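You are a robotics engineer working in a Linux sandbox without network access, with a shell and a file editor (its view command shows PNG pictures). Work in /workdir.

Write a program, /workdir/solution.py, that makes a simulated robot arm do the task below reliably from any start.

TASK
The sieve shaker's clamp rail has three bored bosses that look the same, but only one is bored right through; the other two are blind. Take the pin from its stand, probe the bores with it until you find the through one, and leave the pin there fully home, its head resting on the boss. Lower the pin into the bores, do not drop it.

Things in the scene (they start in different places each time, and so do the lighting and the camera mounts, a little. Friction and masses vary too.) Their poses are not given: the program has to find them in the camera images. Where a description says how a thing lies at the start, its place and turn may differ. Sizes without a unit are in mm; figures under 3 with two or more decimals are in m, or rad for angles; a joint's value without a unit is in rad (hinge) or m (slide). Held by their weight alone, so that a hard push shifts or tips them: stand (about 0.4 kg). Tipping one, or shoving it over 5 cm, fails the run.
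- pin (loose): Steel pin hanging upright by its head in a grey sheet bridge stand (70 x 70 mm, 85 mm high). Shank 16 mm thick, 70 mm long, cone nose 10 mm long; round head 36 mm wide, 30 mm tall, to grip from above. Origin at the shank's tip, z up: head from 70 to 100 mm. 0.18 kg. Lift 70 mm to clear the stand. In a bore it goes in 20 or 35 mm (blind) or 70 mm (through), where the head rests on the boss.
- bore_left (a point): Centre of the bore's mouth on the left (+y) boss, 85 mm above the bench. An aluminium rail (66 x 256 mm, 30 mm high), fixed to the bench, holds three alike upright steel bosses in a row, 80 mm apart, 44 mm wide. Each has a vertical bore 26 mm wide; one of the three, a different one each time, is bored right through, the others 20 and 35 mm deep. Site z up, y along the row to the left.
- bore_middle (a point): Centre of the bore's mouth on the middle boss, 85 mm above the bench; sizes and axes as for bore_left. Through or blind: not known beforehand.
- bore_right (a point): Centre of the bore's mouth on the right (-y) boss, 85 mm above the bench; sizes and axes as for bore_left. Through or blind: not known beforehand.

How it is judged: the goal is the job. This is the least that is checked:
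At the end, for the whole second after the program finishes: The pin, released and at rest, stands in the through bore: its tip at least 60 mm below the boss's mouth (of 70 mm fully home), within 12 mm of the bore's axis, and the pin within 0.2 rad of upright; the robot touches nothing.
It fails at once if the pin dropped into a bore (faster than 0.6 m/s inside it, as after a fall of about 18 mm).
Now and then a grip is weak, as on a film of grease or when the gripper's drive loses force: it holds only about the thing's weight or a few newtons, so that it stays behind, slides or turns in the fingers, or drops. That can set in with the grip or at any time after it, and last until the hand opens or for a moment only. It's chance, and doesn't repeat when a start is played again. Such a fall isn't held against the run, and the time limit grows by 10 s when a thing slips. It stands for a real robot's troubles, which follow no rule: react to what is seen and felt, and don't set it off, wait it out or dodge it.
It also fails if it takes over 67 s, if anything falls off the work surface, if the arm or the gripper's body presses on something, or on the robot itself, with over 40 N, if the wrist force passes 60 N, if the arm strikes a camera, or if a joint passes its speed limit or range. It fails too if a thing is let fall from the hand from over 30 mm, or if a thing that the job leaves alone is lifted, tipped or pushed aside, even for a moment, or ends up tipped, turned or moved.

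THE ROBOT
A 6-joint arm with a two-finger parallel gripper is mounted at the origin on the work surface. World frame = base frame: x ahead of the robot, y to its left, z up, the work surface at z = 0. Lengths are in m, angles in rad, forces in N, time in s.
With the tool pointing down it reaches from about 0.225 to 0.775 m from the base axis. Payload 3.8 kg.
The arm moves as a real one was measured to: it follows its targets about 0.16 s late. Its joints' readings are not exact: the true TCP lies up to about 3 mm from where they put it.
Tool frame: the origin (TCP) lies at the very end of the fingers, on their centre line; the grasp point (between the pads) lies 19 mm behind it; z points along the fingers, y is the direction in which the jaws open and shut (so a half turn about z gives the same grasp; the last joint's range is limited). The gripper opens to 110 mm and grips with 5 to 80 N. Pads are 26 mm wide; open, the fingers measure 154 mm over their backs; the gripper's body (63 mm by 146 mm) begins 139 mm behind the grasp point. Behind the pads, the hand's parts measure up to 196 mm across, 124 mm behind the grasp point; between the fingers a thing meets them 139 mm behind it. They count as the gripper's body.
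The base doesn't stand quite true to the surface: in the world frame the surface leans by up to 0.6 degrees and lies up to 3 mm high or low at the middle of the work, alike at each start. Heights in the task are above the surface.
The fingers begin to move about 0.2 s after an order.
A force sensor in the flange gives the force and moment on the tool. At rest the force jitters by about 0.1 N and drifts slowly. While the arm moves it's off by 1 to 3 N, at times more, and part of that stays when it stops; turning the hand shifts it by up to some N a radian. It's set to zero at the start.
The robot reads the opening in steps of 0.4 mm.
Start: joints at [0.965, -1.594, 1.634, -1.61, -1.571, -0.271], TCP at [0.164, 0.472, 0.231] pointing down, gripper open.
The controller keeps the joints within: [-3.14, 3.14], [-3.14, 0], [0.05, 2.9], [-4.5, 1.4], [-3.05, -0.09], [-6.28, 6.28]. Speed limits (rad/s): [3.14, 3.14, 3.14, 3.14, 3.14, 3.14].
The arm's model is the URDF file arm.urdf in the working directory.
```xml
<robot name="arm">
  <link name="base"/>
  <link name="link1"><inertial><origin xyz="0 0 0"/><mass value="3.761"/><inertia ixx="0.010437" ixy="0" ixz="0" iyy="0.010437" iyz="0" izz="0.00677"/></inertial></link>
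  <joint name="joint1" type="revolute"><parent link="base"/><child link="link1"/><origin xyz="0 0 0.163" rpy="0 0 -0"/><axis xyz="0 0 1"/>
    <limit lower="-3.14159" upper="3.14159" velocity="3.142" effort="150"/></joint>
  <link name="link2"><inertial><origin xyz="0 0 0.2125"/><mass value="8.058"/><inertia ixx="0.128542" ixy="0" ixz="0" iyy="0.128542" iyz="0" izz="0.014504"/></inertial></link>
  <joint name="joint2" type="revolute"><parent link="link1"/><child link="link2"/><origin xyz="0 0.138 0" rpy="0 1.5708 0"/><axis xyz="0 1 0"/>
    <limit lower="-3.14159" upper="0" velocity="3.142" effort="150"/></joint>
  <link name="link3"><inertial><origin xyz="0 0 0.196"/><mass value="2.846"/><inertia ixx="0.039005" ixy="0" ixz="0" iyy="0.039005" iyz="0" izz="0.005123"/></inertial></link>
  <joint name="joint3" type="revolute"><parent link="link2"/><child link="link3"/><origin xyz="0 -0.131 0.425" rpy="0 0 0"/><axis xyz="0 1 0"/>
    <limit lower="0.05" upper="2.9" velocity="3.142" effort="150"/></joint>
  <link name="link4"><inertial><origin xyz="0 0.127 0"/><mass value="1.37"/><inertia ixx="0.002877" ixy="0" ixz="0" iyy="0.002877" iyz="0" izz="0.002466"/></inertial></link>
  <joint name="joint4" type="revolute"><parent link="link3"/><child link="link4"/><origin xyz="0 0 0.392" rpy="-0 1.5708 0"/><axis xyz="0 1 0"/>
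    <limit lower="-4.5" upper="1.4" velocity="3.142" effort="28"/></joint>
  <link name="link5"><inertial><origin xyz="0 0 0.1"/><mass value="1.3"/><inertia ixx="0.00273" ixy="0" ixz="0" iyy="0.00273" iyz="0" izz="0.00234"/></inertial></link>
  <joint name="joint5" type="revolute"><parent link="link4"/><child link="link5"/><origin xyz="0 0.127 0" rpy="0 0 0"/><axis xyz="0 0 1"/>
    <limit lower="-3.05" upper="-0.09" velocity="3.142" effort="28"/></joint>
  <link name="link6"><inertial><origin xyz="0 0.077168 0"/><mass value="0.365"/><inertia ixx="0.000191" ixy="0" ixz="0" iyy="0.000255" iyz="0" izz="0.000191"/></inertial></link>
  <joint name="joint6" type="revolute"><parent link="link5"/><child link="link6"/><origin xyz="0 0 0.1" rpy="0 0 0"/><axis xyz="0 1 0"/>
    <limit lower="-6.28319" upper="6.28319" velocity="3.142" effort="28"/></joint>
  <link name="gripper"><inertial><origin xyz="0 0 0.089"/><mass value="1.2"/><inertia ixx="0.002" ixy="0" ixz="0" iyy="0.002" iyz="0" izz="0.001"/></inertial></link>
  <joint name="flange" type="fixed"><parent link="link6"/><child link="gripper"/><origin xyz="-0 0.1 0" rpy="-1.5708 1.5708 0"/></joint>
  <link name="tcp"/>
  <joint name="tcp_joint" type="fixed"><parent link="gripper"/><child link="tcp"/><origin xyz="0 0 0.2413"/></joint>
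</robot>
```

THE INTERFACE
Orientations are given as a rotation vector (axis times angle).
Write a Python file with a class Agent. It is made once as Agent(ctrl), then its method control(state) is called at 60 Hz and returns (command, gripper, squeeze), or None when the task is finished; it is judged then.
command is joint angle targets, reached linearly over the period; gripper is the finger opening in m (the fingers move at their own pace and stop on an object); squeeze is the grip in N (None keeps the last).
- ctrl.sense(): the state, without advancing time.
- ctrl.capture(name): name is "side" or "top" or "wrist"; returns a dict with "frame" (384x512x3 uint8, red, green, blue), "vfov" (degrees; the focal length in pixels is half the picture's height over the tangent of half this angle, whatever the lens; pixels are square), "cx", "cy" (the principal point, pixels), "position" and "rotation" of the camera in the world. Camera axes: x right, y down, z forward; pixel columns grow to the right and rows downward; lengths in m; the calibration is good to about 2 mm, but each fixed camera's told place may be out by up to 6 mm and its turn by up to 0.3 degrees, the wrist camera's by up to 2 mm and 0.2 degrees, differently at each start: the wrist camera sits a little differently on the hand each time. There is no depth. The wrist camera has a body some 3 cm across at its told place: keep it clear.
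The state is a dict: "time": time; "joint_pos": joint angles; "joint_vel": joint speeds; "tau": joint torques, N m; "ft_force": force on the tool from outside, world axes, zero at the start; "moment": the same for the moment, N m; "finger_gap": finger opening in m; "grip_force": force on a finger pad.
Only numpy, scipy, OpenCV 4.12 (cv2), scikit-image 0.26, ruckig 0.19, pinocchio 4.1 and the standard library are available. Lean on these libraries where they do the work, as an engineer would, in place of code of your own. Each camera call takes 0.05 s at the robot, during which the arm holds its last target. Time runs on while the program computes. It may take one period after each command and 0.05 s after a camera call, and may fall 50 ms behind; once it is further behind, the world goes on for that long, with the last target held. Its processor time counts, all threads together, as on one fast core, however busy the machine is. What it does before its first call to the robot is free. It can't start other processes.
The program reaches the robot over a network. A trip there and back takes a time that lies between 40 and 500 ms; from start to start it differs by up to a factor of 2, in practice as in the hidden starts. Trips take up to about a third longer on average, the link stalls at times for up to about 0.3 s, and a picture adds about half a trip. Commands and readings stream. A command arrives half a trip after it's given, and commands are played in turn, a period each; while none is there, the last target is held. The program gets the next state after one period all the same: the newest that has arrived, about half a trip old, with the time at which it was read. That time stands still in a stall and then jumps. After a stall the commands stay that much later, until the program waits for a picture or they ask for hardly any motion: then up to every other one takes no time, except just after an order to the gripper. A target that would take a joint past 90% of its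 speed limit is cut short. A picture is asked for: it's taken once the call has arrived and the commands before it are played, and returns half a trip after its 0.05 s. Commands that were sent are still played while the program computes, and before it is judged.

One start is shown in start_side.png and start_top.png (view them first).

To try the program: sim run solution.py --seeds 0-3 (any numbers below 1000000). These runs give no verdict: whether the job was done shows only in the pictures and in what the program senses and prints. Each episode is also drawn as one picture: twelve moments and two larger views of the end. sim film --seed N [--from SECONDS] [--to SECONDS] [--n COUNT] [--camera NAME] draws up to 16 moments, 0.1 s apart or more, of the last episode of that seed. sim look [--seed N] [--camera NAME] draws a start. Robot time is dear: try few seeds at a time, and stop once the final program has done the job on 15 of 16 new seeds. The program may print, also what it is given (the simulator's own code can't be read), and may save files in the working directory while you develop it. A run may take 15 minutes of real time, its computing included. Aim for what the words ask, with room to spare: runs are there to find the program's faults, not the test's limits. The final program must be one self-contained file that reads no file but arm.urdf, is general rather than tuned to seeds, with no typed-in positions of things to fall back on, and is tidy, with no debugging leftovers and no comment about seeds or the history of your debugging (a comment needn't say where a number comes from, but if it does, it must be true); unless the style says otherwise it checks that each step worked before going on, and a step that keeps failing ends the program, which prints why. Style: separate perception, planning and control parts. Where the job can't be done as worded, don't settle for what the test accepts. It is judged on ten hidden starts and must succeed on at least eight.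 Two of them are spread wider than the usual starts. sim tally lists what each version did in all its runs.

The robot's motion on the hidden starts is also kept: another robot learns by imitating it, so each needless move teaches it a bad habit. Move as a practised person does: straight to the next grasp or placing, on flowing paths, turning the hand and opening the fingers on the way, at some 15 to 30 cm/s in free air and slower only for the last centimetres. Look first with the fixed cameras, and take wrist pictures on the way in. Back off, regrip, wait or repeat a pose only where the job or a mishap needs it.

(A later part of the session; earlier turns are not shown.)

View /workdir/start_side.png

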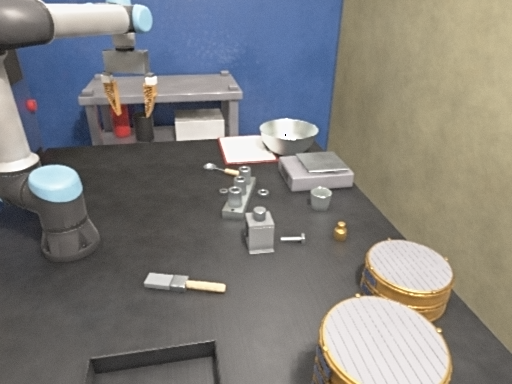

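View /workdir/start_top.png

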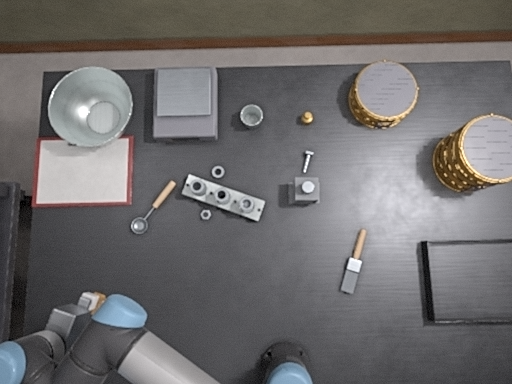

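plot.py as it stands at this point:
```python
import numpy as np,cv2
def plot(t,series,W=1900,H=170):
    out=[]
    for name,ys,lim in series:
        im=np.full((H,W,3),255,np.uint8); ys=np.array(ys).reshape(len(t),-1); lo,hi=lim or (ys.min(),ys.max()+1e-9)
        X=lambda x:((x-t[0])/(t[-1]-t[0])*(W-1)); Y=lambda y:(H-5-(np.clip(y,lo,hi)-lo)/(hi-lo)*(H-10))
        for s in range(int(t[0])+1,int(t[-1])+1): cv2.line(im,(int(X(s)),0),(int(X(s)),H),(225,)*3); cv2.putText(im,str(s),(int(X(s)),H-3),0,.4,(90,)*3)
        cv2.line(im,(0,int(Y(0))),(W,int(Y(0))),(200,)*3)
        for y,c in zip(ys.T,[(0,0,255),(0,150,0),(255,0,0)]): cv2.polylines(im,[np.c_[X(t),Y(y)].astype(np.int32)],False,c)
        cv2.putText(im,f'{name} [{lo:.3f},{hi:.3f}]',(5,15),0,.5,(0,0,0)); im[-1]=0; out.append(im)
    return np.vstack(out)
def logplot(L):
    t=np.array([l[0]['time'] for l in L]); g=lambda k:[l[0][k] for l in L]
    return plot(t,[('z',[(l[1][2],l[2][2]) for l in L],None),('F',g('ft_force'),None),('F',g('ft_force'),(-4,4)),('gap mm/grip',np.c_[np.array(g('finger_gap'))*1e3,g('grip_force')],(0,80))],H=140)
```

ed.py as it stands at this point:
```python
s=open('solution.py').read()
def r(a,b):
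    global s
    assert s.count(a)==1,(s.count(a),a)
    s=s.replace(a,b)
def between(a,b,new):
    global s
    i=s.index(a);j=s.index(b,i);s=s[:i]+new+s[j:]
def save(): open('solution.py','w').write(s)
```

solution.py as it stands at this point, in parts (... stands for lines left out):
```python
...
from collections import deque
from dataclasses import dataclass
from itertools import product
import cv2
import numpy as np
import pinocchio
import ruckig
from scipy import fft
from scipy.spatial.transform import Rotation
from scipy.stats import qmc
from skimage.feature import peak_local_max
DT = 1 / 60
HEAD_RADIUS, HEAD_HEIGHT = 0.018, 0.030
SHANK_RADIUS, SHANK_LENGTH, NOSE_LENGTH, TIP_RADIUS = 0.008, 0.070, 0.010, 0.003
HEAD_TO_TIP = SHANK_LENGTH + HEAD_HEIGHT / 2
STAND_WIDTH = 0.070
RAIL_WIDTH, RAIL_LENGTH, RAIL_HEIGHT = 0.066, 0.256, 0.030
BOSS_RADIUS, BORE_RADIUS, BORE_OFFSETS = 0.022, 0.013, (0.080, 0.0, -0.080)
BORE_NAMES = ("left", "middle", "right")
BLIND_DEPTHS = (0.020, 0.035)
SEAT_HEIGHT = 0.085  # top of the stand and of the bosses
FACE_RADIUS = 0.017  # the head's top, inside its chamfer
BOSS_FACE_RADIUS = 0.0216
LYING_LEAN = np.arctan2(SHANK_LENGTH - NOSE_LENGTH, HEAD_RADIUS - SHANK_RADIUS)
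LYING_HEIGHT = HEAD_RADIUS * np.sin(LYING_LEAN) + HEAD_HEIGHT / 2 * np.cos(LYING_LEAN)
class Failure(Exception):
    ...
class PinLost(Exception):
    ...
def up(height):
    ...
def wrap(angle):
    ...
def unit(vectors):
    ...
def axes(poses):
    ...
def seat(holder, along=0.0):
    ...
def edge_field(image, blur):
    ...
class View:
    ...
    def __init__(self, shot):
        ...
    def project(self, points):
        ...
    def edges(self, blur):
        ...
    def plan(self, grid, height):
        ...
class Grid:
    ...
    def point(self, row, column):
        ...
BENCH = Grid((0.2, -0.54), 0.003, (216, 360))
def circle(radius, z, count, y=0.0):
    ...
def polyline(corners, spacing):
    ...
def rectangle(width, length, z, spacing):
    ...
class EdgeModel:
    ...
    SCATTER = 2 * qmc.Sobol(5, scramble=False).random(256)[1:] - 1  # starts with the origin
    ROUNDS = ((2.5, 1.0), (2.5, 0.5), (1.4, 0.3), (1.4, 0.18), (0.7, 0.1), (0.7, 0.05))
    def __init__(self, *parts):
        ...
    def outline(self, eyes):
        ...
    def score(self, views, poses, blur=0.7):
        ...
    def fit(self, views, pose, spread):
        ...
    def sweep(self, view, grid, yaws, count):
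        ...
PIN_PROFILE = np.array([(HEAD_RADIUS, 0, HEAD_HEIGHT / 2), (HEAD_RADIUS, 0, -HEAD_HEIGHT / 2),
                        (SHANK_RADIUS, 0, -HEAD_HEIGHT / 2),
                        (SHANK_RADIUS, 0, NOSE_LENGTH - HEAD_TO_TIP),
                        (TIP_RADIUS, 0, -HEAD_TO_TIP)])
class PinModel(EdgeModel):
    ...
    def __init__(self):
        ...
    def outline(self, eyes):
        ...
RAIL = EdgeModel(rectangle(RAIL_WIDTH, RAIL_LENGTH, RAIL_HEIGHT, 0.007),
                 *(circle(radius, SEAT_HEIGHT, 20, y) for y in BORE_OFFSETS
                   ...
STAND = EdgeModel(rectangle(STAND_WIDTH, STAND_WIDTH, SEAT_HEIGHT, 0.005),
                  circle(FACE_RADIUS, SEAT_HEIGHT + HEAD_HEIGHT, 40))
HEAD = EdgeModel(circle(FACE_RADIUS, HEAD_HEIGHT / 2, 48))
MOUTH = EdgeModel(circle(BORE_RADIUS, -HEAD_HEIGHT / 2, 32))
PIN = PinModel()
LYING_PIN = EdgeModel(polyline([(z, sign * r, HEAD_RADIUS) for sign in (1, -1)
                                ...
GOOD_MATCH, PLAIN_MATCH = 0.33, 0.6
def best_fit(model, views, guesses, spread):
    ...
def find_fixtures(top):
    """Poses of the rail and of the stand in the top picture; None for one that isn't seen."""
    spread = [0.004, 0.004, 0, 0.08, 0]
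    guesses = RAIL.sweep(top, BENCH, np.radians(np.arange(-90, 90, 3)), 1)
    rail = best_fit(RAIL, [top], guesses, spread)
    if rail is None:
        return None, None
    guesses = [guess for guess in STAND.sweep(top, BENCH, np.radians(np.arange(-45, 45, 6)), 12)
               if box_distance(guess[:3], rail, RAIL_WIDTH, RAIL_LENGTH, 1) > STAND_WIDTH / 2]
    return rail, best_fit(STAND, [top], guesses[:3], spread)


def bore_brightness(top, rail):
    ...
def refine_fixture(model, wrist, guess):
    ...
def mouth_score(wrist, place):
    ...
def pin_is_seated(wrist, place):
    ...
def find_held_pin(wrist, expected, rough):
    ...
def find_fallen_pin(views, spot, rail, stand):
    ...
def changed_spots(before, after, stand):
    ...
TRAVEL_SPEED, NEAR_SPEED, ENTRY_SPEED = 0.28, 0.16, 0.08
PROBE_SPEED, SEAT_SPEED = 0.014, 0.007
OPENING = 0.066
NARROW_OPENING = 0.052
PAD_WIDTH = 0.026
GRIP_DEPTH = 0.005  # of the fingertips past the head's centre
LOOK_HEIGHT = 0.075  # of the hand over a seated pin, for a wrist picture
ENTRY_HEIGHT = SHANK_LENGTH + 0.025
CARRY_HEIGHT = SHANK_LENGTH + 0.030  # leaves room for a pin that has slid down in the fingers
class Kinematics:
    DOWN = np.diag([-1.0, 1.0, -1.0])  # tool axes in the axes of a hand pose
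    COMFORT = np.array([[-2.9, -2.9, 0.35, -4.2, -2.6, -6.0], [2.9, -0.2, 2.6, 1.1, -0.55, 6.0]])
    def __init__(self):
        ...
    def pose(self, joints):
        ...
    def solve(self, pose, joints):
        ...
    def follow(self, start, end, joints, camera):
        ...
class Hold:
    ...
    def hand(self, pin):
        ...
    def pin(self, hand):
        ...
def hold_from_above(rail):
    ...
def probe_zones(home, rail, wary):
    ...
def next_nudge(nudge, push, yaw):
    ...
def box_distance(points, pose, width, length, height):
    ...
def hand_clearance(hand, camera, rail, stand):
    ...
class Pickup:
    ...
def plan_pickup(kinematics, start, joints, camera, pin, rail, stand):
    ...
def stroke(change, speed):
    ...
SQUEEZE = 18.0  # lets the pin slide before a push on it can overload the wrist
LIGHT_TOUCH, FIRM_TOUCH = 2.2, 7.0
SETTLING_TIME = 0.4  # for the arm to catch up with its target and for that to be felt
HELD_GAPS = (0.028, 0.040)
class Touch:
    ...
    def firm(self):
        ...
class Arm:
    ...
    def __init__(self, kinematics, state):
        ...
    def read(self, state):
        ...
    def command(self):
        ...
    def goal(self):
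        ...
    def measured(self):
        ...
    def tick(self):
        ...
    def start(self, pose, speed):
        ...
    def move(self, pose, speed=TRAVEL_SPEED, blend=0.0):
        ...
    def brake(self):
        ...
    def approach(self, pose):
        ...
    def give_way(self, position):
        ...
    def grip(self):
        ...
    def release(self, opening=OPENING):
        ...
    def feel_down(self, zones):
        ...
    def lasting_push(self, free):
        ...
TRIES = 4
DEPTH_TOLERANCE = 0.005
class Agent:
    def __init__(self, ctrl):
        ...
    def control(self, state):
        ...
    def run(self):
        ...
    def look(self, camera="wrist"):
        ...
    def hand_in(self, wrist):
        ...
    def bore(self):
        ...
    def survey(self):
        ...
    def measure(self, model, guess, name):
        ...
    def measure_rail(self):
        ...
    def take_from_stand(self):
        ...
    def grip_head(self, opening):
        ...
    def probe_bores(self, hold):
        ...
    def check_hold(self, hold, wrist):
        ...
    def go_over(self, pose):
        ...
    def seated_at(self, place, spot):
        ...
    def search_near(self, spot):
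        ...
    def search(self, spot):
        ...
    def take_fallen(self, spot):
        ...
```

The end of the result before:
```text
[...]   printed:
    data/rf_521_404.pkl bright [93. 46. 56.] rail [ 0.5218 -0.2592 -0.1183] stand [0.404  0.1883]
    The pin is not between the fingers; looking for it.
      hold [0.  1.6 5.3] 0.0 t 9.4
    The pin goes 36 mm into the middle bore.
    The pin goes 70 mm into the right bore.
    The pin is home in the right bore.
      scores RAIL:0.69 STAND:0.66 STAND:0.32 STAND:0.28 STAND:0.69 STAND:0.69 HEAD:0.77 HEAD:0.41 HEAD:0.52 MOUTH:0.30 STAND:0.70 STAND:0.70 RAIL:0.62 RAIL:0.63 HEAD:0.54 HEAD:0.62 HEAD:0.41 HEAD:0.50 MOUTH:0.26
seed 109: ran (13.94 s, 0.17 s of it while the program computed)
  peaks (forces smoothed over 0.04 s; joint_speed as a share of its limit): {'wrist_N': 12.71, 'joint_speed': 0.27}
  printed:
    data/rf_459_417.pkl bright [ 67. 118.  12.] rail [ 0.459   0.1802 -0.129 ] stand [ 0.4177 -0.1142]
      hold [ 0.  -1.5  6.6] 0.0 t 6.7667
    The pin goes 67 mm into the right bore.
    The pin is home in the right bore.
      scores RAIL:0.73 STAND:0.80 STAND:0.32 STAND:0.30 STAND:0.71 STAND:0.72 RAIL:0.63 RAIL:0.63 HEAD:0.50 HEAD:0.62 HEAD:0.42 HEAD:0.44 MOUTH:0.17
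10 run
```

```bash
cd /workdir; python3 - <<'E'
from plot import *
import pickle
out=[]
for f in ('rf_606_617','rf_468_637'):
    L=pickle.load(open(f'data/{f}.pkl','rb'))[1]
    t,i=np.unique([l[0]['time'] for l in L],return_index=True);P=np.array([l[2][:3] for l in L])[i]
    v=np.linalg.norm(P[4:]-P[:-4],axis=1)/(t[4:]-t[:-4])
    out+=[logplot(L),plot(t,[('speed',np.pad(v,2),(0,.4))],H=140)]
cv2.imwrite('m2.png',np.vstack(out))
E
awk 'length>100{print FILENAME": "FNR}' solution.py; wc -l solution.py; sed -n '/^# -* control/,$p' solution.py
```

View /workdir/m2.png

```text
912 solution.py
# --------------------------------------------------------------------------------- control

SQUEEZE = 18.0  # lets the pin slide before a push on it can overload the wrist
LIGHT_TOUCH, FIRM_TOUCH = 2.2, 7.0
SETTLING_TIME = 0.4  # for the arm to catch up with its target and for that to be felt
HELD_GAPS = (0.028, 0.040)


@dataclass
class Touch:
    height: float  # of the hand
    push: np.ndarray

    @property
    def firm(self):
        """A touch that stays light means that the pin slides in the fingers."""
        return self.push[2] > FIRM_TOUCH


class Arm:
    """Streams targets. The methods that take time are generators, yielding once a period."""

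    def __init__(self, kinematics, state):
        self.kinematics, self.state = kinematics, state
        self.joints = np.array(state["joint_pos"])
        self.target = kinematics.pose(self.joints)
        self.steps = np.zeros((0, 5))
        self.opening = state["finger_gap"]
        self.holding = False
        self.stale = 0  # periods since the last fresh reading

    def read(self, state):
        self.stale = self.stale + 1 if state["time"] == self.state["time"] else 0
        self.state = state

    def command(self):
        self.target = self.target + self.steps[:1].sum(0)
        self.steps = self.steps[1:]
        self.joints = self.kinematics.solve(self.target, self.joints)
        return self.joints, self.opening, SQUEEZE

    @property
    def goal(self):
        return self.target + self.steps.sum(0)

    @property
    def measured(self):
        return self.kinematics.pose(self.state["joint_pos"])

    def tick(self):
        yield
        if self.holding and self.state["finger_gap"] < HELD_GAPS[0]:
            self.holding = False
            raise PinLost

    def start(self, pose, speed):
        """Lay a move over what is left of the earlier ones, which rounds the corner."""
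        short, self.steps = sorted([self.steps, stroke(pose - self.goal, speed)], key=len)
        self.steps[:len(short)] += short

    def move(self, pose, speed=TRAVEL_SPEED, blend=0.0):
        """Move until the pose is within the blend distance."""
        self.start(pose, speed)
        while np.linalg.norm(self.steps.sum(0) * [1, 1, 1, 0.2, 0.2]) > blend:
            yield from self.tick()

    def brake(self):
        step = self.steps[:1].sum(0)
        periods = int(np.linalg.norm(step[:3]) / (1.2 * DT ** 2)) + 4
        self.steps = np.outer(np.linspace(1, 0, periods), step)

    def approach(self, pose):
        """Move in to a pose, creeping at the end, and stop short if the hand meets something."""
        back = unit(self.goal[:3] - pose[:3])
        yield from self.move(pose + np.r_[0.03 * back, 0, 0], ENTRY_SPEED, blend=0.001)
        self.start(pose, PROBE_SPEED)
        forces, settling = deque(maxlen=60), 0.0
        while settling < SETTLING_TIME:
            yield from self.tick()
            settling += DT * (len(self.steps) == 0 and not self.stale)
            forces.append(self.state["ft_force"])
            push = np.array(forces)[-3:].mean(0) - np.median(forces, axis=0)
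            if np.linalg.norm(push) > FIRM_TOUCH / 2:
                self.give_way(self.measured[:3] + 0.002 * back)
                return

    def give_way(self, position):
        """Take the target, which runs ahead of the arm, quickly back to a position."""
        self.steps = np.tile(np.r_[position - self.target[:3], 0, 0] / 4, (4, 1))

    def grip(self):
        """Close the fingers; returns whether they stopped on the head and press it firmly."""
        self.opening = 0.0
        gaps = deque(maxlen=4)
        for _ in range(round(2 / DT)):
            yield from self.tick()
            if not self.stale:
                gaps.append(self.state["finger_gap"])
            if len(gaps) == gaps.maxlen and max(gaps) < HELD_GAPS[1] and np.ptp(gaps) < 0.001:
                self.holding = gaps[-1] > HELD_GAPS[0] and self.state["grip_force"] > SQUEEZE / 2
                break
        return self.holding

    def release(self, opening=OPENING):
        self.opening, self.holding = opening, False
        for _ in range(round(2 / DT)):
            yield from self.tick()
            if self.state["finger_gap"] > HELD_GAPS[1]:
                return
        raise Failure("the fingers don't open")

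    def feel_down(self, zones):
        """Lower the hand until it touches, creeping through the (top, bottom, speed) zones.

        Returns the Touch; it has no push if the last zone's bottom was reached instead.
        """
        forces = deque(maxlen=45)
        speed, floor, settling = 0.0, zones[-1][1], 0.0
        while settling < SETTLING_TIME:
            height = self.target[2]
            allowed = min((np.sqrt(creep ** 2 + 0.6 * max(height - top, 0))
                           for top, bottom, creep in zones if height > bottom), default=0)
            speed = 0.0 if self.stale > 2 else min(speed + 0.6 * DT, ENTRY_SPEED, allowed)
            self.target = self.target - up(speed * DT)
            yield from self.tick()
            if self.stale:
                continue
            settling += DT * (height <= floor)
            forces.append(self.state["ft_force"])
            free = np.median(forces, axis=0)
            latest = (np.array(forces)[-3:] - free)[:, 2]
            if latest.min() > LIGHT_TOUCH or latest[-1] > FIRM_TOUCH:
                speed = 0.0
                touch = Touch(self.measured[2], (yield from self.lasting_push(free)))
                if touch.firm:
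                    self.give_way(np.r_[self.target[:2], touch.height])
                if touch.push[2] > LIGHT_TOUCH:
                    return touch
        return Touch(floor, np.zeros(3))

    def lasting_push(self, free):
        """The force on the halted hand; returns at once when it grows firm."""
        pushes = []
        while len(pushes) < 15:
            if not self.stale:
                pushes.append(self.state["ft_force"] - free)
                if len(pushes) > 1 and pushes[-1][2] > FIRM_TOUCH:
                    return pushes[-1]
            yield from self.tick()
        return np.median(pushes[5:], axis=0)


# --------------------------------------------------------------------------------- the job

TRIES = 4
DEPTH_TOLERANCE = 0.005


class Agent:
    def __init__(self, ctrl):
        self.ctrl = ctrl
        self.kinematics = Kinematics()
        self.arm = Arm(self.kinematics, ctrl.sense())
        self.parked = self.arm.target
        self.first_top = self.camera = self.camera_axes = self.rail = self.stand = None
        self.rail_measured = False
        self.untried = []
        self.job = self.run()

    def control(self, state):
        self.arm.read(state)
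        try:
            next(self.job)
        except StopIteration:
            return None
        except Failure as reason:
            print(f"Giving up: {reason}.")
            return None
        return self.arm.command()

    def run(self):
        self.survey()
        fetch = self.take_from_stand()
        for _ in range(TRIES):
            try:
                hold = yield from fetch
                yield from self.probe_bores(hold)
                spot = self.bore()[:2]
            except PinLost:
                print("The pin is not between the fingers; looking for it.")
                spot = self.arm.measured[:2]
                self.arm.brake()
                self.arm.opening = OPENING
            if (yield from self.seated_at(self.bore(), spot)):
                print(f"The pin is home in the {BORE_NAMES[self.untried[0]]} bore.")
                return
            in_stand = yield from self.seated_at(seat(self.stand), spot)
            fetch = self.take_from_stand() if in_stand else self.take_fallen(spot)
        raise Failure("the pin keeps getting away")

    def look(self, camera="wrist"):
        return View(self.ctrl.capture(camera))

    def hand_in(self, wrist):
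        """The hand's pose at the moment of a wrist picture."""
        turn = wrist.rotation @ self.camera_axes.T
        return np.r_[wrist.eye - turn @ self.camera, self.arm.target[3:]]

    def bore(self):
        """The pin's home pose in the bore whose turn it is."""
        return seat(self.rail, BORE_OFFSETS[self.untried[0]])

    def survey(self):
        """Find the rail and the stand, rank the bores and learn the wrist camera's mount."""
        for _ in range(TRIES):
            self.first_top = self.look("top")
            self.rail, self.stand = find_fixtures(self.first_top)
            if self.stand is not None:
                break
        else:
            raise Failure("the rail and the stand aren't both seen from above")
        self.untried = list(np.argsort(bore_brightness(self.first_top, self.rail)))
        wrist = self.look()
        self.camera = (wrist.eye - self.parked[:3]) @ axes(self.parked)
        self.camera_axes = axes(self.parked).T @ wrist.rotation

    def measure(self, model, guess, name):
        """A fixture's pose by the wrist camera, and the picture that gave it."""
        for _ in range(TRIES):
            wrist = self.look()
            pose = refine_fixture(model, wrist, guess)
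            if pose is not None:
                return pose, wrist
        raise Failure(f"the wrist camera doesn't see the {name}")

    def measure_rail(self):
        self.rail, wrist = self.measure(RAIL, self.rail, "rail")
        self.rail_measured = True
        return wrist

    def take_from_stand(self):
        arm, hold = self.arm, hold_from_above(self.rail)
        arm.opening = OPENING
        yield from arm.move(hold.hand(seat(self.stand) + up(LOOK_HEIGHT)))
        self.stand, _ = self.measure(STAND, self.stand, "pin in its stand")
        grasp = hold.hand(seat(self.stand))
        yield from arm.move(grasp, NEAR_SPEED, blend=0.0005)
        yield from self.grip_head(OPENING)
        yield from arm.move(grasp + up(CARRY_HEIGHT + 0.005), blend=0.02)
        return hold

    def grip_head(self, opening):
        for _ in range(TRIES):
            if (yield from self.arm.grip()):
                return
            if self.arm.state["finger_gap"] < HELD_GAPS[0]:
                yield from self.arm.release(opening)
                raise PinLost
            print("The grip is not firm; gripping again.")
            yield from self.arm.release(opening)
        raise Failure("the fingers get no firm grip on the head")

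    def probe_bores(self, hold):
        """Try the bores in turn until the head comes to rest on a boss, and let go there."""
        arm = self.arm
        unsure, wary, misses, nudge = True, hold.rough, 0, np.zeros(5)
        while misses < TRIES:
            if unsure:
                yield from arm.move(hold.hand(self.bore() + up(CARRY_HEIGHT)))
                wrist = self.look() if self.rail_measured else self.measure_rail()
                hold = self.check_hold(hold, wrist)
            home = hold.hand(self.bore() + nudge)
            yield from arm.move(home + up(ENTRY_HEIGHT), blend=0.004)
            touch = yield from arm.feel_down(probe_zones(home, self.rail, wary))
            depth = home[2] + SHANK_LENGTH - touch.height
            odd = min(abs(depth - d) for d in (*BLIND_DEPTHS, SHANK_LENGTH)) > DEPTH_TOLERANCE
            unsure = odd or not touch.firm
            if unsure:
                yield from arm.move(arm.goal)
                wrist = self.look()
                hold = self.check_hold(hold, wrist)
                depth = SHANK_LENGTH + self.bore()[2] - hold.pin(self.hand_in(wrist))[2]
            print(f"The pin goes {depth * 1000:.0f} mm into the {BORE_NAMES[self.untried[0]]} bore"
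                  + ("." if touch.firm else " and slides in the fingers."))
            if depth > SHANK_LENGTH - 2 * DEPTH_TOLERANCE:
                yield from arm.release()
                return
            if BLIND_DEPTHS[0] - DEPTH_TOLERANCE < depth < BLIND_DEPTHS[1] + 2 * DEPTH_TOLERANCE:
                blind = self.untried.pop(0)
                if not self.untried:
                    self.untried = [(blind + i) % 3 for i in (1, 2, 3)]
                    unsure, misses = True, misses + TRIES // 2
            else:
                unsure, wary, misses = True, True, misses + 1
                nudge = next_nudge(nudge, touch.push, hold.yaw)
            rise = hold.hand(self.bore() + up(ENTRY_HEIGHT))[2] - arm.goal[2]
            yield from arm.move(arm.goal + up(rise), NEAR_SPEED, blend=0.012)
        raise Failure("the pin doesn't go home in any bore")

    def check_hold(self, hold, wrist):
        """The hold as the wrist picture shows it, or unchanged if the pin isn't made out."""
        hand = self.hand_in(wrist)
        pin = find_held_pin(wrist, hold.pin(hand), hold.rough)
        if pin is None:
            return hold
        offset = (pin[:3] - hand[:3]) @ axes(hand)
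        # The jaws centre the pin, so an offset along them is the camera's own error. The rail
        # was measured with the same error, with the jaws along the row.
        offset[1] *= np.cos(hold.yaw - self.rail[3])
        return Hold(offset, hand[4] - pin[4], hold.yaw)

    def go_over(self, pose):
        """Rise to the height of a hand pose, then move across to it."""
        arm = self.arm
        if pose[2] > arm.goal[2] + 0.02:
            yield from arm.move(arm.goal + up(pose[2] - arm.goal[2]), blend=0.025)
        yield from arm.move(pose)

    def seated_at(self, place, spot):
        """If the pin left the hand near a seat, look from above whether it rests in it."""
        if np.linalg.norm(place[:2] - spot) > 0.06:
            return False
        yield from self.go_over(hold_from_above(self.rail).hand(place + up(LOOK_HEIGHT)))
        return any(pin_is_seated(self.look(), place) for _ in range(2))

    def search_near(self, spot):
        """Look at a spot from two sides; returns the pin's pose if it is seen there."""
        bearing = np.arctan2(spot[1], spot[0])
        radius = np.clip(np.linalg.norm(spot) - 0.03, 0.33, 0.7)
        self.arm.opening = 0.11
        views = []
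        for side in (0.04, -0.04):
            pose = np.array([0, 0, 0.21, bearing, 0])
            pose[:3] += axes(pose) @ [radius + side, side, 0]
            yield from self.go_over(pose)
            views.append(self.look())
        return find_fallen_pin(views, spot, self.rail, self.stand)

    def search(self, spot):
        pin = yield from self.search_near(spot)
        if pin is not None:
            return pin
        yield from self.arm.move(self.parked)
        for spot in changed_spots(self.first_top, self.look("top"), self.stand):
            pin = yield from self.search_near(spot)
            if pin is not None:
                return pin
        raise Failure("the fallen pin is nowhere to be seen")

    def take_fallen(self, spot):
        arm = self.arm
        if not self.rail_measured:
            yield from self.go_over(seat(self.rail) + up(CARRY_HEIGHT))
            self.measure_rail()
        pin = yield from self.search(spot)
        plan = plan_pickup(self.kinematics, arm.target, arm.joints, self.camera, pin,
                           self.rail, self.stand)
        if plan is None:
            raise Failure("the pin lies where the hand can't get at it")
        arm.opening = NARROW_OPENING
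        yield from arm.move(plan.above, blend=0.02)
        yield from arm.move(plan.ready, blend=0.003)
        yield from arm.approach(plan.grasp)
        yield from self.grip_head(NARROW_OPENING)
        yield from arm.move(plan.freed, NEAR_SPEED, blend=0.01)
        yield from arm.move(np.r_[plan.freed[:2], plan.above[2:]], blend=0.02)
        return plan.hold
```

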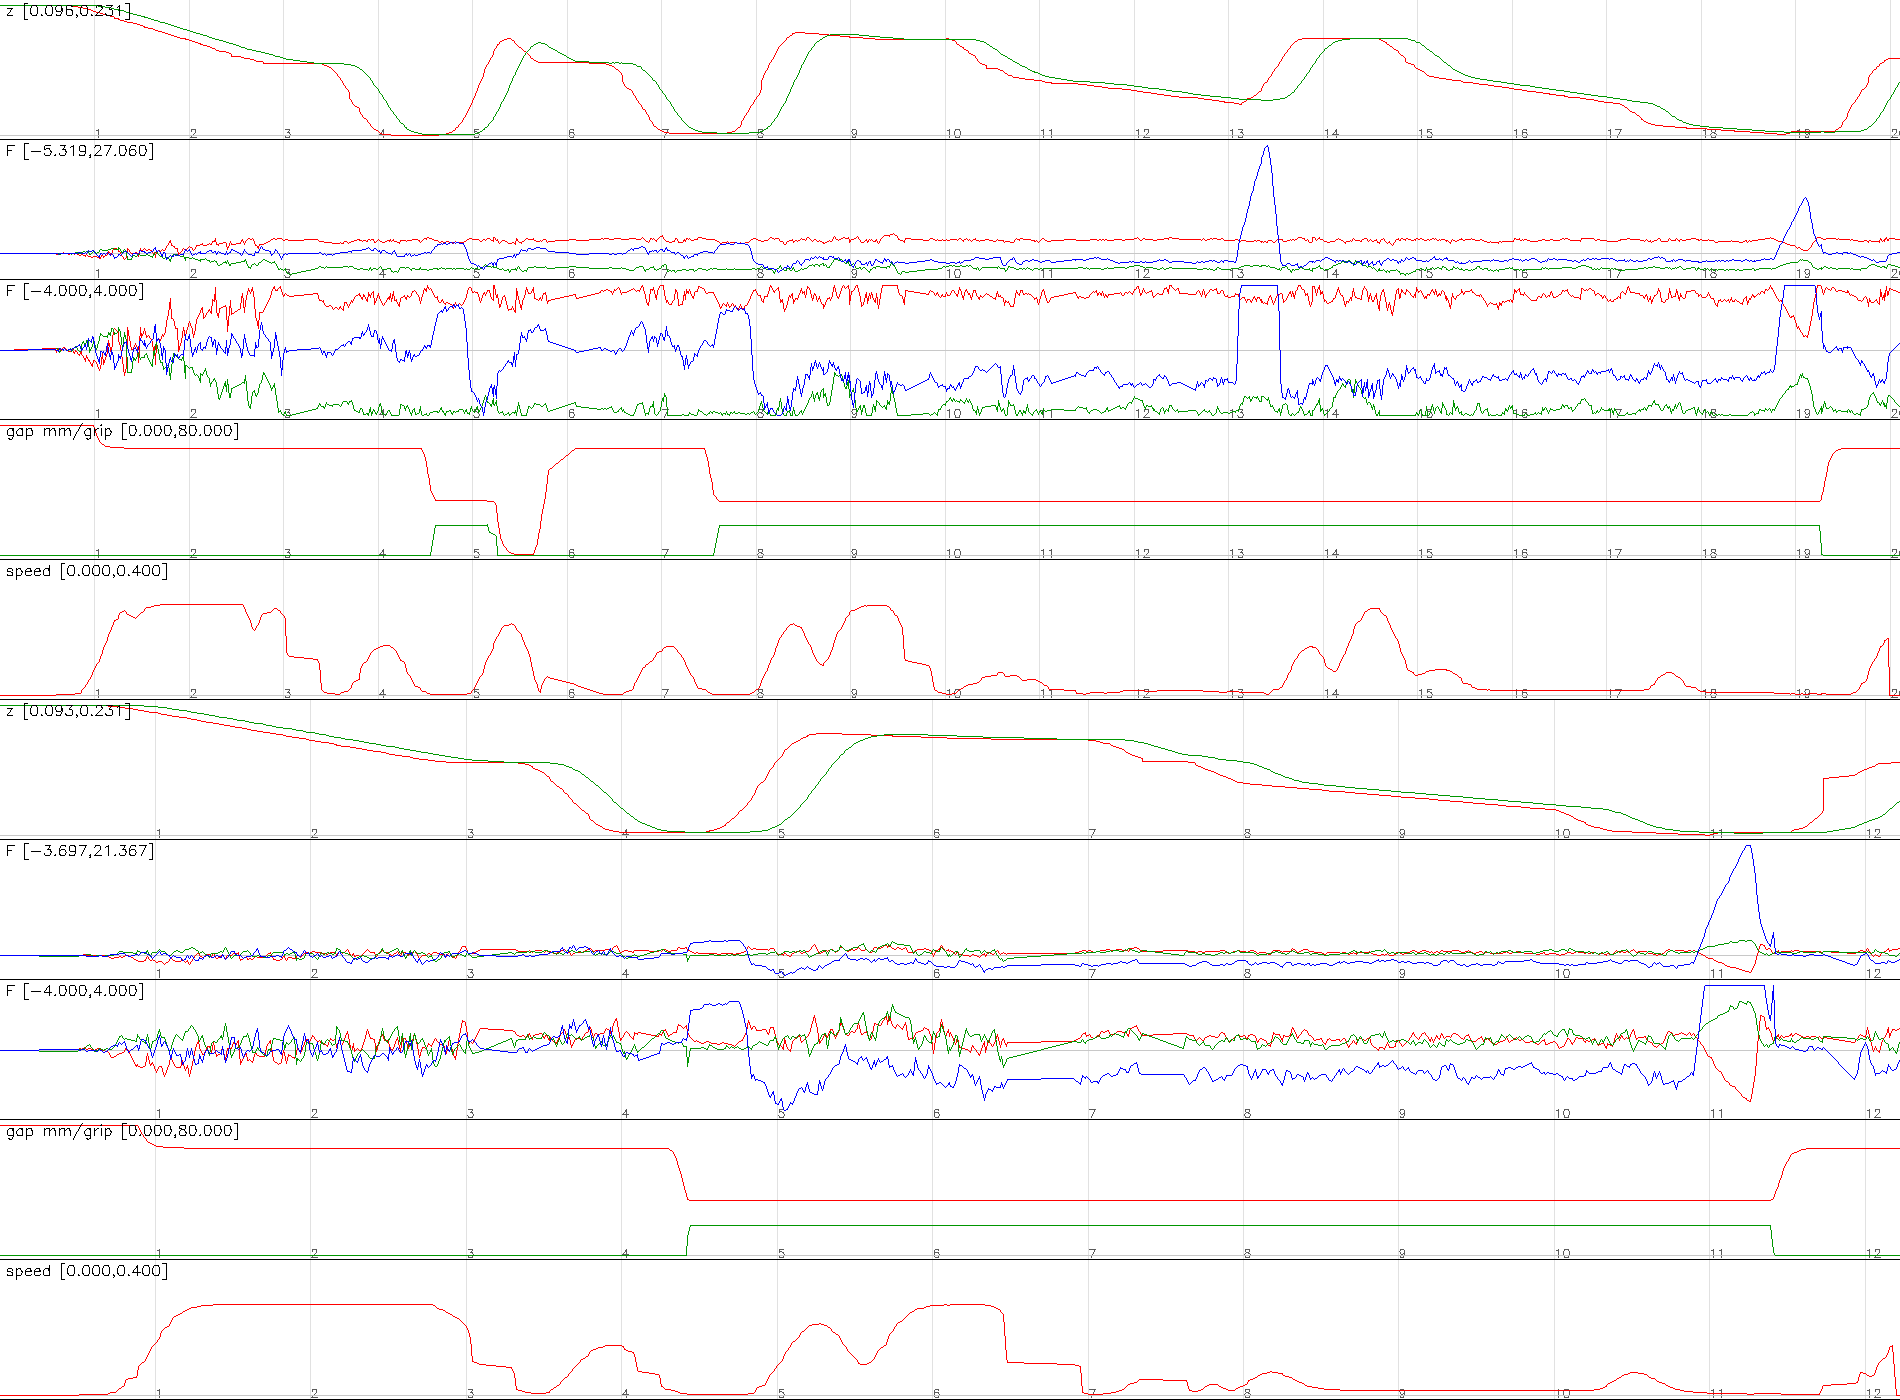

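```bash
cd /workdir; python3 - <<'E'
from ed import *
r("Hold(offset, hand[4] - pin[4], hold.yaw)","Hold(offset, hold.tilt, hold.yaw)")
r("np.arange(-45, 45, 6)), 12)","np.arange(-45, 45, 6)), 30)")
r("DEPTH_TOLERANCE = 0.005\n","""DEPTH_TOLERANCE = 0.005  # a felt depth further than this from a known one is checked by eye
BLIND_RANGE = (BLIND_DEPTHS[0] - DEPTH_TOLERANCE, BLIND_DEPTHS[1] + 3 * DEPTH_TOLERANCE)
""")
r("if BLIND_DEPTHS[0] - DEPTH_TOLERANCE < depth < BLIND_DEPTHS[1] + 2 * DEPTH_TOLERANCE:","if BLIND_RANGE[0] < depth < BLIND_RANGE[1]:")
r("""                yield from arm.move(arm.goal)
                wrist = self.look()
                hold = self.check_hold(hold, wrist)
                depth = SHANK_LENGTH + self.bore()[2] - hold.pin(self.hand_in(wrist))[2]
""","""                hold, depth = yield from self.see_depth(hold)
""")
r("                if not self.untried:\n","                if not self.untried:  # all three felt blind: go round once more\n")
r("    def check_hold(",'''    def see_depth(self, hold):
        """The hold and the pin's depth in the bore, by a picture from where the hand stopped."""
        yield from self.arm.move(self.arm.goal)
        wrist = self.look()
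        hold = self.check_hold(hold, wrist)
        return hold, SHANK_LENGTH + self.bore()[2] - hold.pin(self.hand_in(wrist))[2]

    def check_hold(''')
save()
E
awk 'length>100{print FNR}' solution.py; grep -n -i "seed\|debug" solution.py; sim run solution.py --seeds 2000-2007 | tee f1.txt | grep -v "drawn\|printed"; sim run solution.py --seeds 2008-2015 | tee f2.txt | grep -v "drawn\|printed"; python3 - <<'E'
import re,cv2,numpy as np
fs=re.findall(r'picture: (\S+)',open('f1.txt').read()+open('f2.txt').read())
ims=[cv2.resize(cv2.imread(f)[675:,:600],(480,360)) for f in fs]
cv2.imwrite('m.png',np.vstack([np.hstack(ims[i:i+4]) for i in range(0,16,4)]))
E
```

View /workdir/m.png

```text
seed 2000: ran (13.58 s, 0.19 s of it while the program computed)
  peaks (forces smoothed over 0.04 s; joint_speed as a share of its limit): {'wrist_N': 20.39, 'joint_speed': 0.19}
    The pin goes 70 mm into the left bore.
    The pin is home in the left bore.
seed 2001: ran (20.54 s, 0.19 s of it while the program computed)
  peaks (forces smoothed over 0.04 s; joint_speed as a share of its limit): {'wrist_N': 27.37, 'joint_speed': 0.19}
    The pin goes 34 mm into the middle bore.
    The pin goes 19 mm into the right bore.
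    The pin goes 70 mm into the left bore.
    The pin is home in the left bore.
seed 2002: ran (15.67 s, 0.21 s of it while the program computed)
  peaks (forces smoothed over 0.04 s; joint_speed as a share of its limit): {'wrist_N': 19.35, 'joint_speed': 0.25}
    The pin goes 72 mm into the left bore.
    The pin is home in the left bore.
seed 2003: ran (17.32 s, 0.2 s of it while the program computed)
  peaks (forces smoothed over 0.04 s; joint_speed as a share of its limit): {'wrist_N': 16.59, 'joint_speed': 0.24}
    The pin goes 35 mm into the middle bore.
    The pin goes 70 mm into the right bore.
    The pin is home in the right bore.
seed 2004: ran (15.22 s, 0.13 s of it while the program computed)
  peaks (forces smoothed over 0.04 s; joint_speed as a share of its limit): {'wrist_N': 12.49, 'joint_speed': 0.31}
    The pin goes 71 mm into the middle bore.
    The pin is home in the middle bore.
seed 2005: ran (16.77 s, 0.17 s of it while the program computed)
  peaks (forces smoothed over 0.04 s; joint_speed as a share of its limit): {'wrist_N': 22.4, 'joint_speed': 0.18}
    The pin goes 34 mm into the middle bore.
    The pin goes 68 mm into the right bore.
    The pin is home in the right bore.
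seed 2006: ran (17.54 s, 0.19 s of it while the program computed)
  peaks (forces smoothed over 0.04 s; joint_speed as a share of its limit): {'wrist_N': 21.13, 'joint_speed': 0.18}
    The pin goes 34 mm into the middle bore.
    The pin goes 69 mm into the right bore.
    The pin is home in the right bore.
seed 2007: ran (15.06 s, 0.17 s of it while the program computed)
  peaks (forces smoothed over 0.04 s; joint_speed as a share of its limit): {'wrist_N': 15.55, 'joint_speed': 0.27}
    The pin goes 70 mm into the middle bore.
    The pin is home in the middle bore.
8 run
seed 2008: ran (19.17 s, 0.22 s of it while the program computed)
  peaks (forces smoothed over 0.04 s; joint_speed as a share of its limit): {'wrist_N': 20.04, 'joint_speed': 0.2}
    The pin is not between the fingers; looking for it.
    The pin goes 72 mm into the left bore.
    The pin is home in the left bore.
seed 2009: ran (14.82 s, 0.2 s of it while the program computed)
  peaks (forces smoothed over 0.04 s; joint_speed as a share of its limit): {'wrist_N': 14.35, 'joint_speed': 0.27}
    The pin goes 72 mm into the middle bore.
    The pin is home in the middle bore.
seed 2010: ran (12.88 s, 0.2 s of it while the program computed)
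  peaks (forces smoothed over 0.04 s; joint_speed as a share of its limit): {'wrist_N': 17.72, 'joint_speed': 0.19}
    The pin goes 68 mm into the left bore.
    The pin is home in the left bore.
seed 2011: ran (14.2 s, 0.21 s of it while the program computed)
  peaks (forces smoothed over 0.04 s; joint_speed as a share of its limit): {'wrist_N': 16.75, 'joint_speed': 0.25}
    The pin goes 67 mm into the right bore.
    The pin is home in the right bore.
seed 2012: ran (14.08 s, 0.11 s of it while the program computed)
  peaks (forces smoothed over 0.04 s; joint_speed as a share of its limit): {'wrist_N': 21.18, 'joint_speed': 0.19}
    The pin goes 66 mm into the middle bore.
    The pin is home in the middle bore.
seed 2013: ran (17.07 s, 0.15 s of it while the program computed)
  peaks (forces smoothed over 0.04 s; joint_speed as a share of its limit): {'wrist_N': 19.0, 'joint_speed': 0.25}
    The pin is not between the fingers; looking for it.
    The pin goes 68 mm into the right bore.
    The pin is home in the right bore.
seed 2014: ran (13.37 s, 0.18 s of it while the program computed)
  peaks (forces smoothed over 0.04 s; joint_speed as a share of its limit): {'wrist_N': 17.82, 'joint_speed': 0.2}
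    The pin goes 71 mm into the left bore.
    The pin is home in the left bore.
seed 2015: ran (14.0 s, 0.12 s of it while the program computed)
  peaks (forces smoothed over 0.04 s; joint_speed as a share of its limit): {'wrist_N': 14.57, 'joint_speed': 0.28}
    The pin goes 71 mm into the right bore.
    The pin is home in the right bore.
8 run
```

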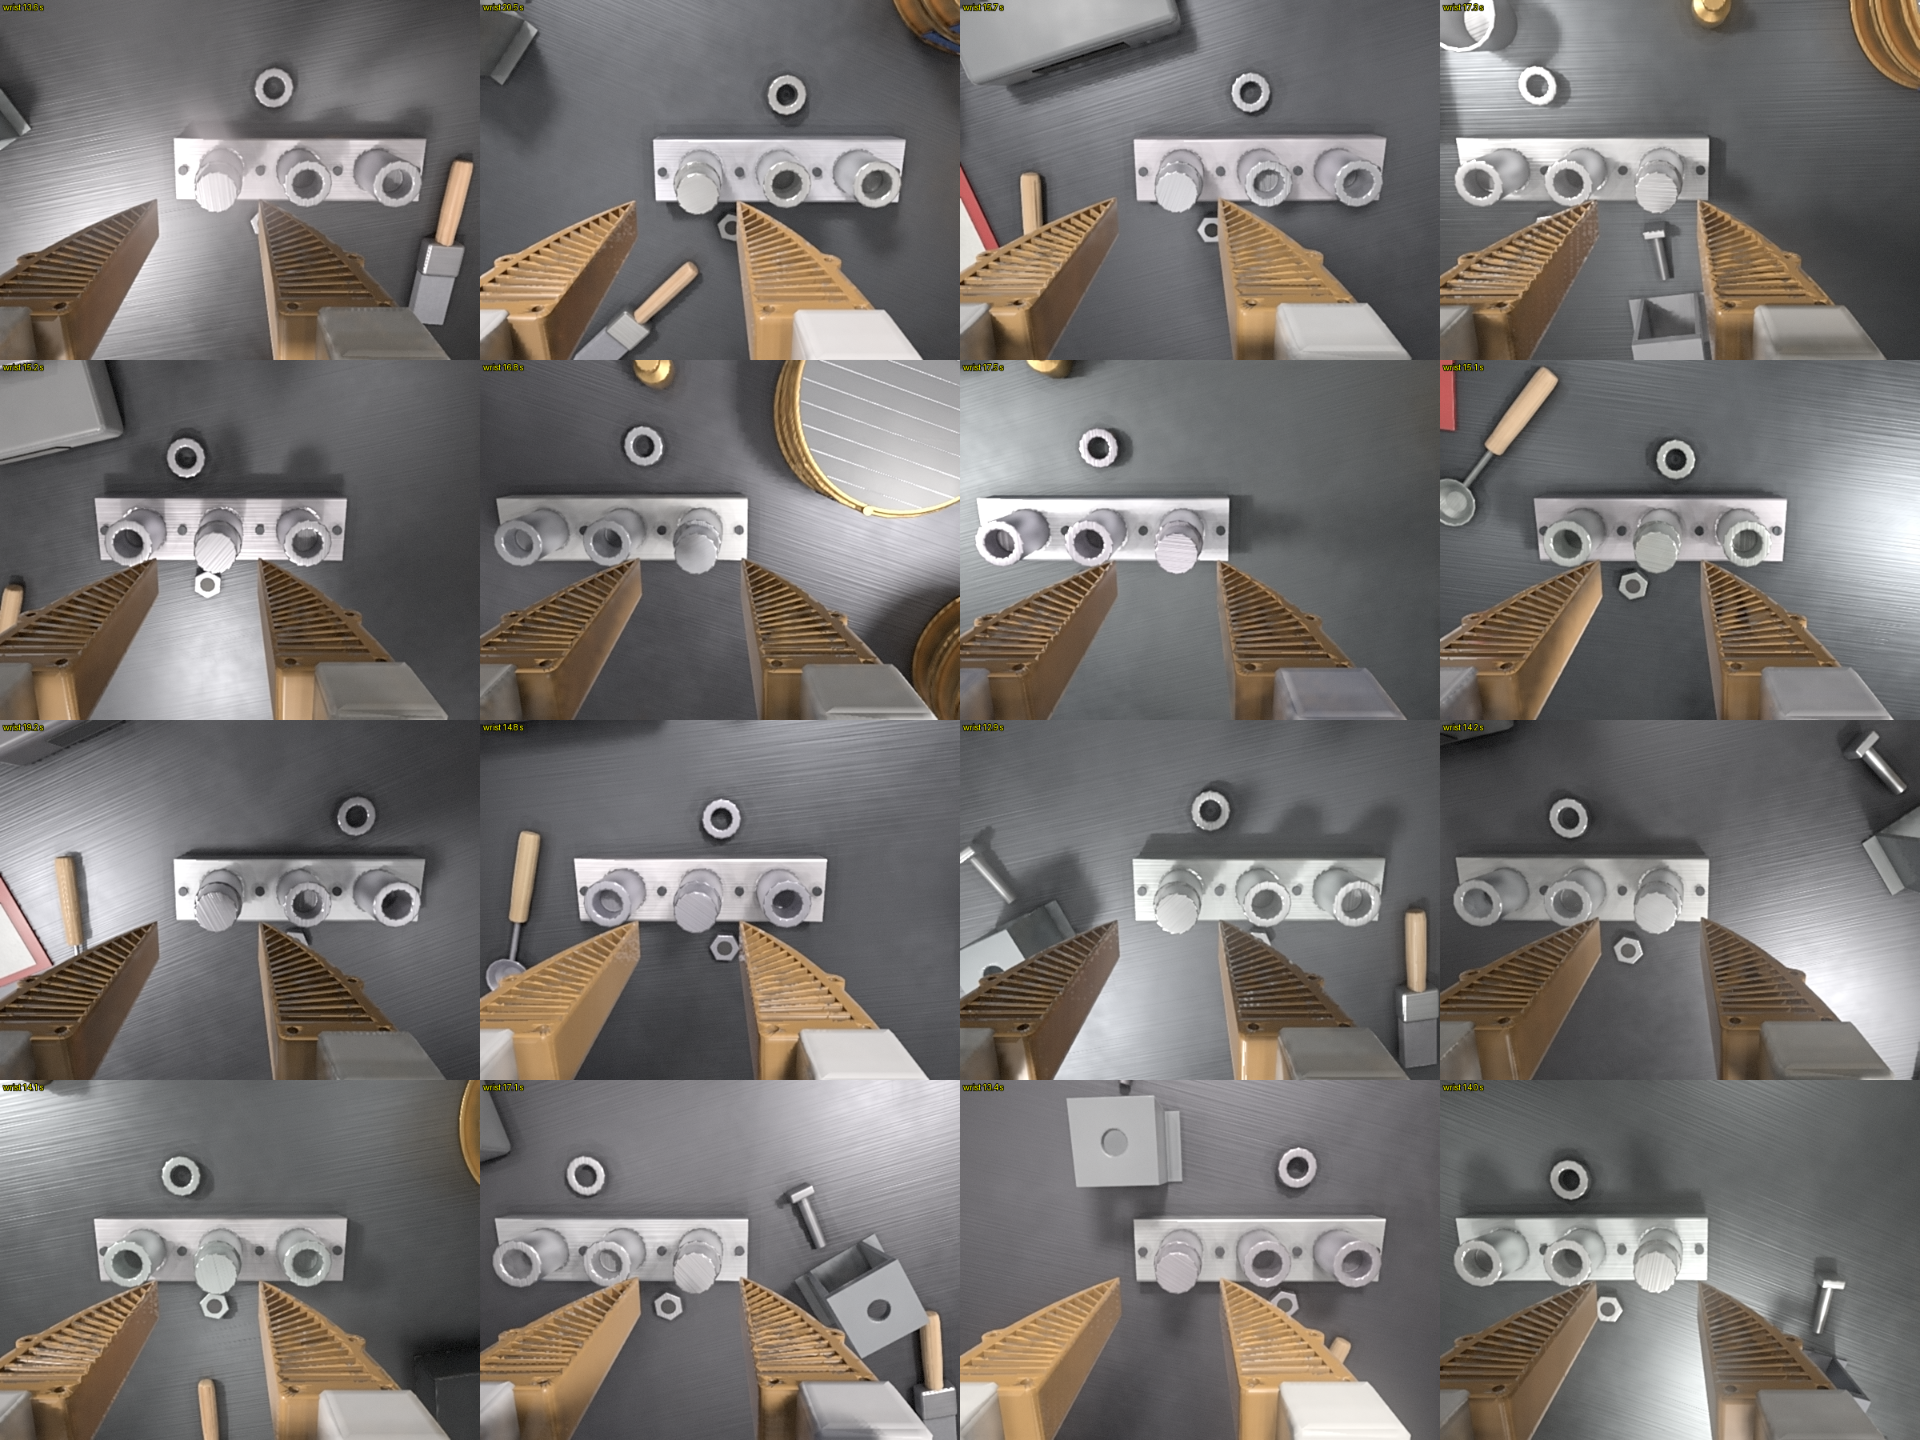

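```bash
cd /workdir; for s in 2008 2013; do sim film --seed $s --from 4 --to 8.5 --n 16 --camera wrist; done | tee f3.txt; python3 - <<'E'
import re,cv2,numpy as np,pickle
cv2.imwrite('m.png',np.hstack([cv2.imread(f) for f in re.findall(r'(/\S+png)',open('f3.txt').read())]))
from solution import *
S,L,rail,stand,un,EV=pickle.load(open('data/ra_88424797.pkl','rb'))
class C:
    q=[S[0][1],S[1][1],S[4][1]]
    def sense(s): return L[0][0]
    def capture(s,n): return s.q.pop(0)
a=Agent(C());a.survey();a.rail=rail;a.untried=[0];a.arm.target=S[4][2]
g=a.see_depth(hold_from_above(rail))
try:
    while 1: next(g)
except StopIteration as e: print(e.value)
E
sim tally | tail -30; mkdir -p dev && mv data dbg.py dev.py drop*.py ed.py ex?.py f?.txt fit.py grab.py mk.sh per.py plot.py show.py t?.py view.py m2.png dev/; ls
```

View /workdir/m.png

```text
picture: /workdir/pics/part_0_2008.png
picture: /workdir/pics/part_1_2013.png
(Hold(offset=array([-6.49542019e-17,  8.16875000e-04,  1.30562500e-02]), tilt=0.0, yaw=np.float64(-0.18175307017948975), rough=False), np.float64(0.02182945957775817))
version 1, grab.py: 12 runs, on seeds 0-11; peak wrist force 0 N, highest fall 0 mm, largest shift of a thing to be left alone 0 mm
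version 2, ex1.py: 3 runs, on seeds 1-3; peak wrist force 2 N, highest fall 0 mm, largest shift of a thing to be left alone 0 mm
version 3, ex2.py: 3 runs, on seeds 1-3; peak wrist force 47 N, highest fall 0 mm, largest shift of a thing to be left alone 0 mm
version 4, dev.py: 3 runs, on seeds 4-6; peak wrist force 51 N, highest fall 0 mm, largest shift of a thing to be left alone 0 mm
version 5, dev.py: 4 runs, on seeds 7-10; peak wrist force 37 N, highest fall 87 mm, largest shift of a thing to be left alone 1 mm
version 6, dev.py: 4 runs, on seeds 7-10; peak wrist force 30 N, highest fall 98 mm, largest shift of a thing to be left alone 0 mm
version 7, dev.py: 3 runs, on seeds 11-13; peak wrist force 27 N, highest fall 5 mm, largest shift of a thing to be left alone 0 mm
version 8, dev.py: 3 runs, on seeds 14-16; peak wrist force 52 N, highest fall 90 mm, largest shift of a thing to be left alone 92 mm
version 9, dev.py: 4 runs, on seeds 11-14; peak wrist force 27 N, highest fall 0 mm, largest shift of a thing to be left alone 0 mm
version 10, dev.py: 10 runs, on seeds 100-109; peak wrist force 25 N, highest fall 0 mm, largest shift of a thing to be left alone 0 mm
version 11, solution.py as it stands: 16 runs, on seeds 2000-2015; peak wrist force 27 N, highest fall 0 mm, largest shift of a thing to be left alone 0 mm
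arm.urdf
dev
m.png
pics
solution.py
start_side.png
start_top.png
```

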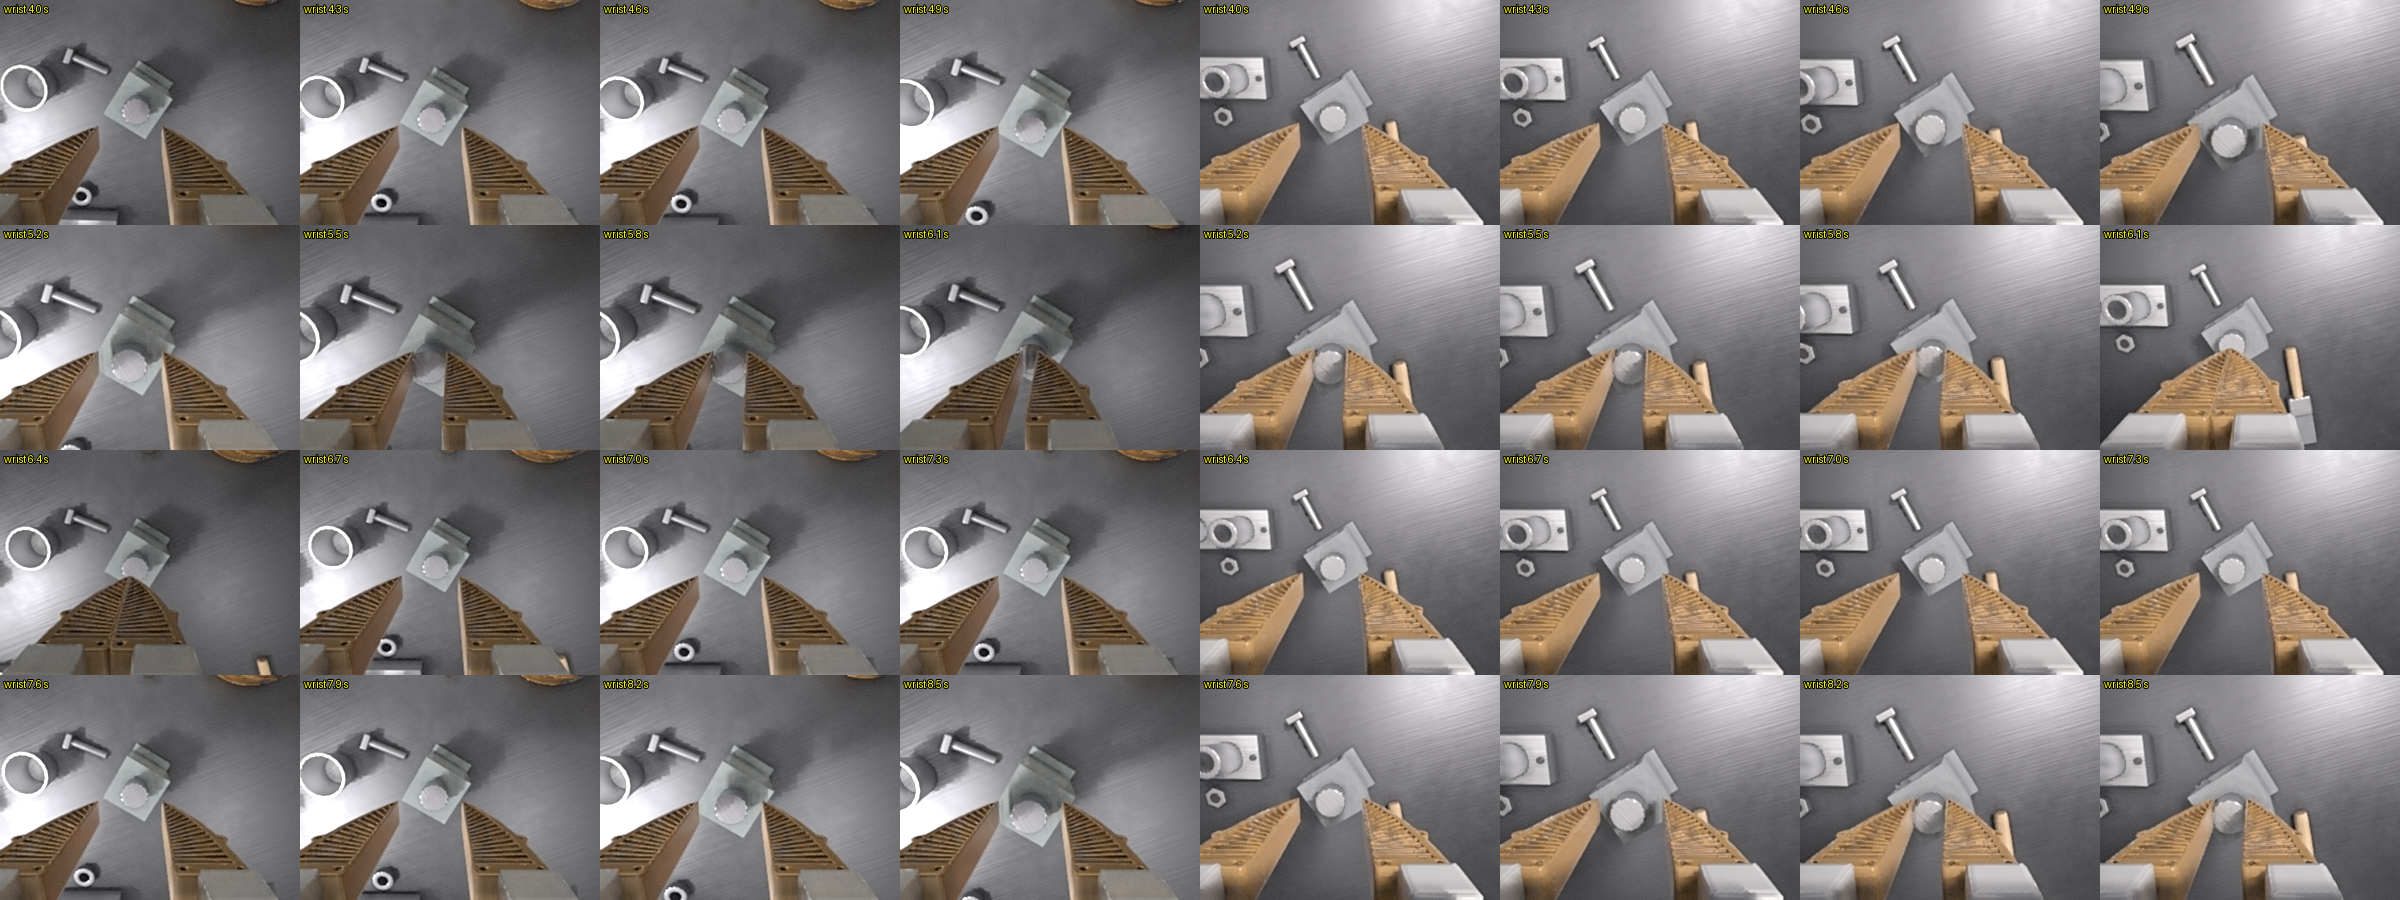

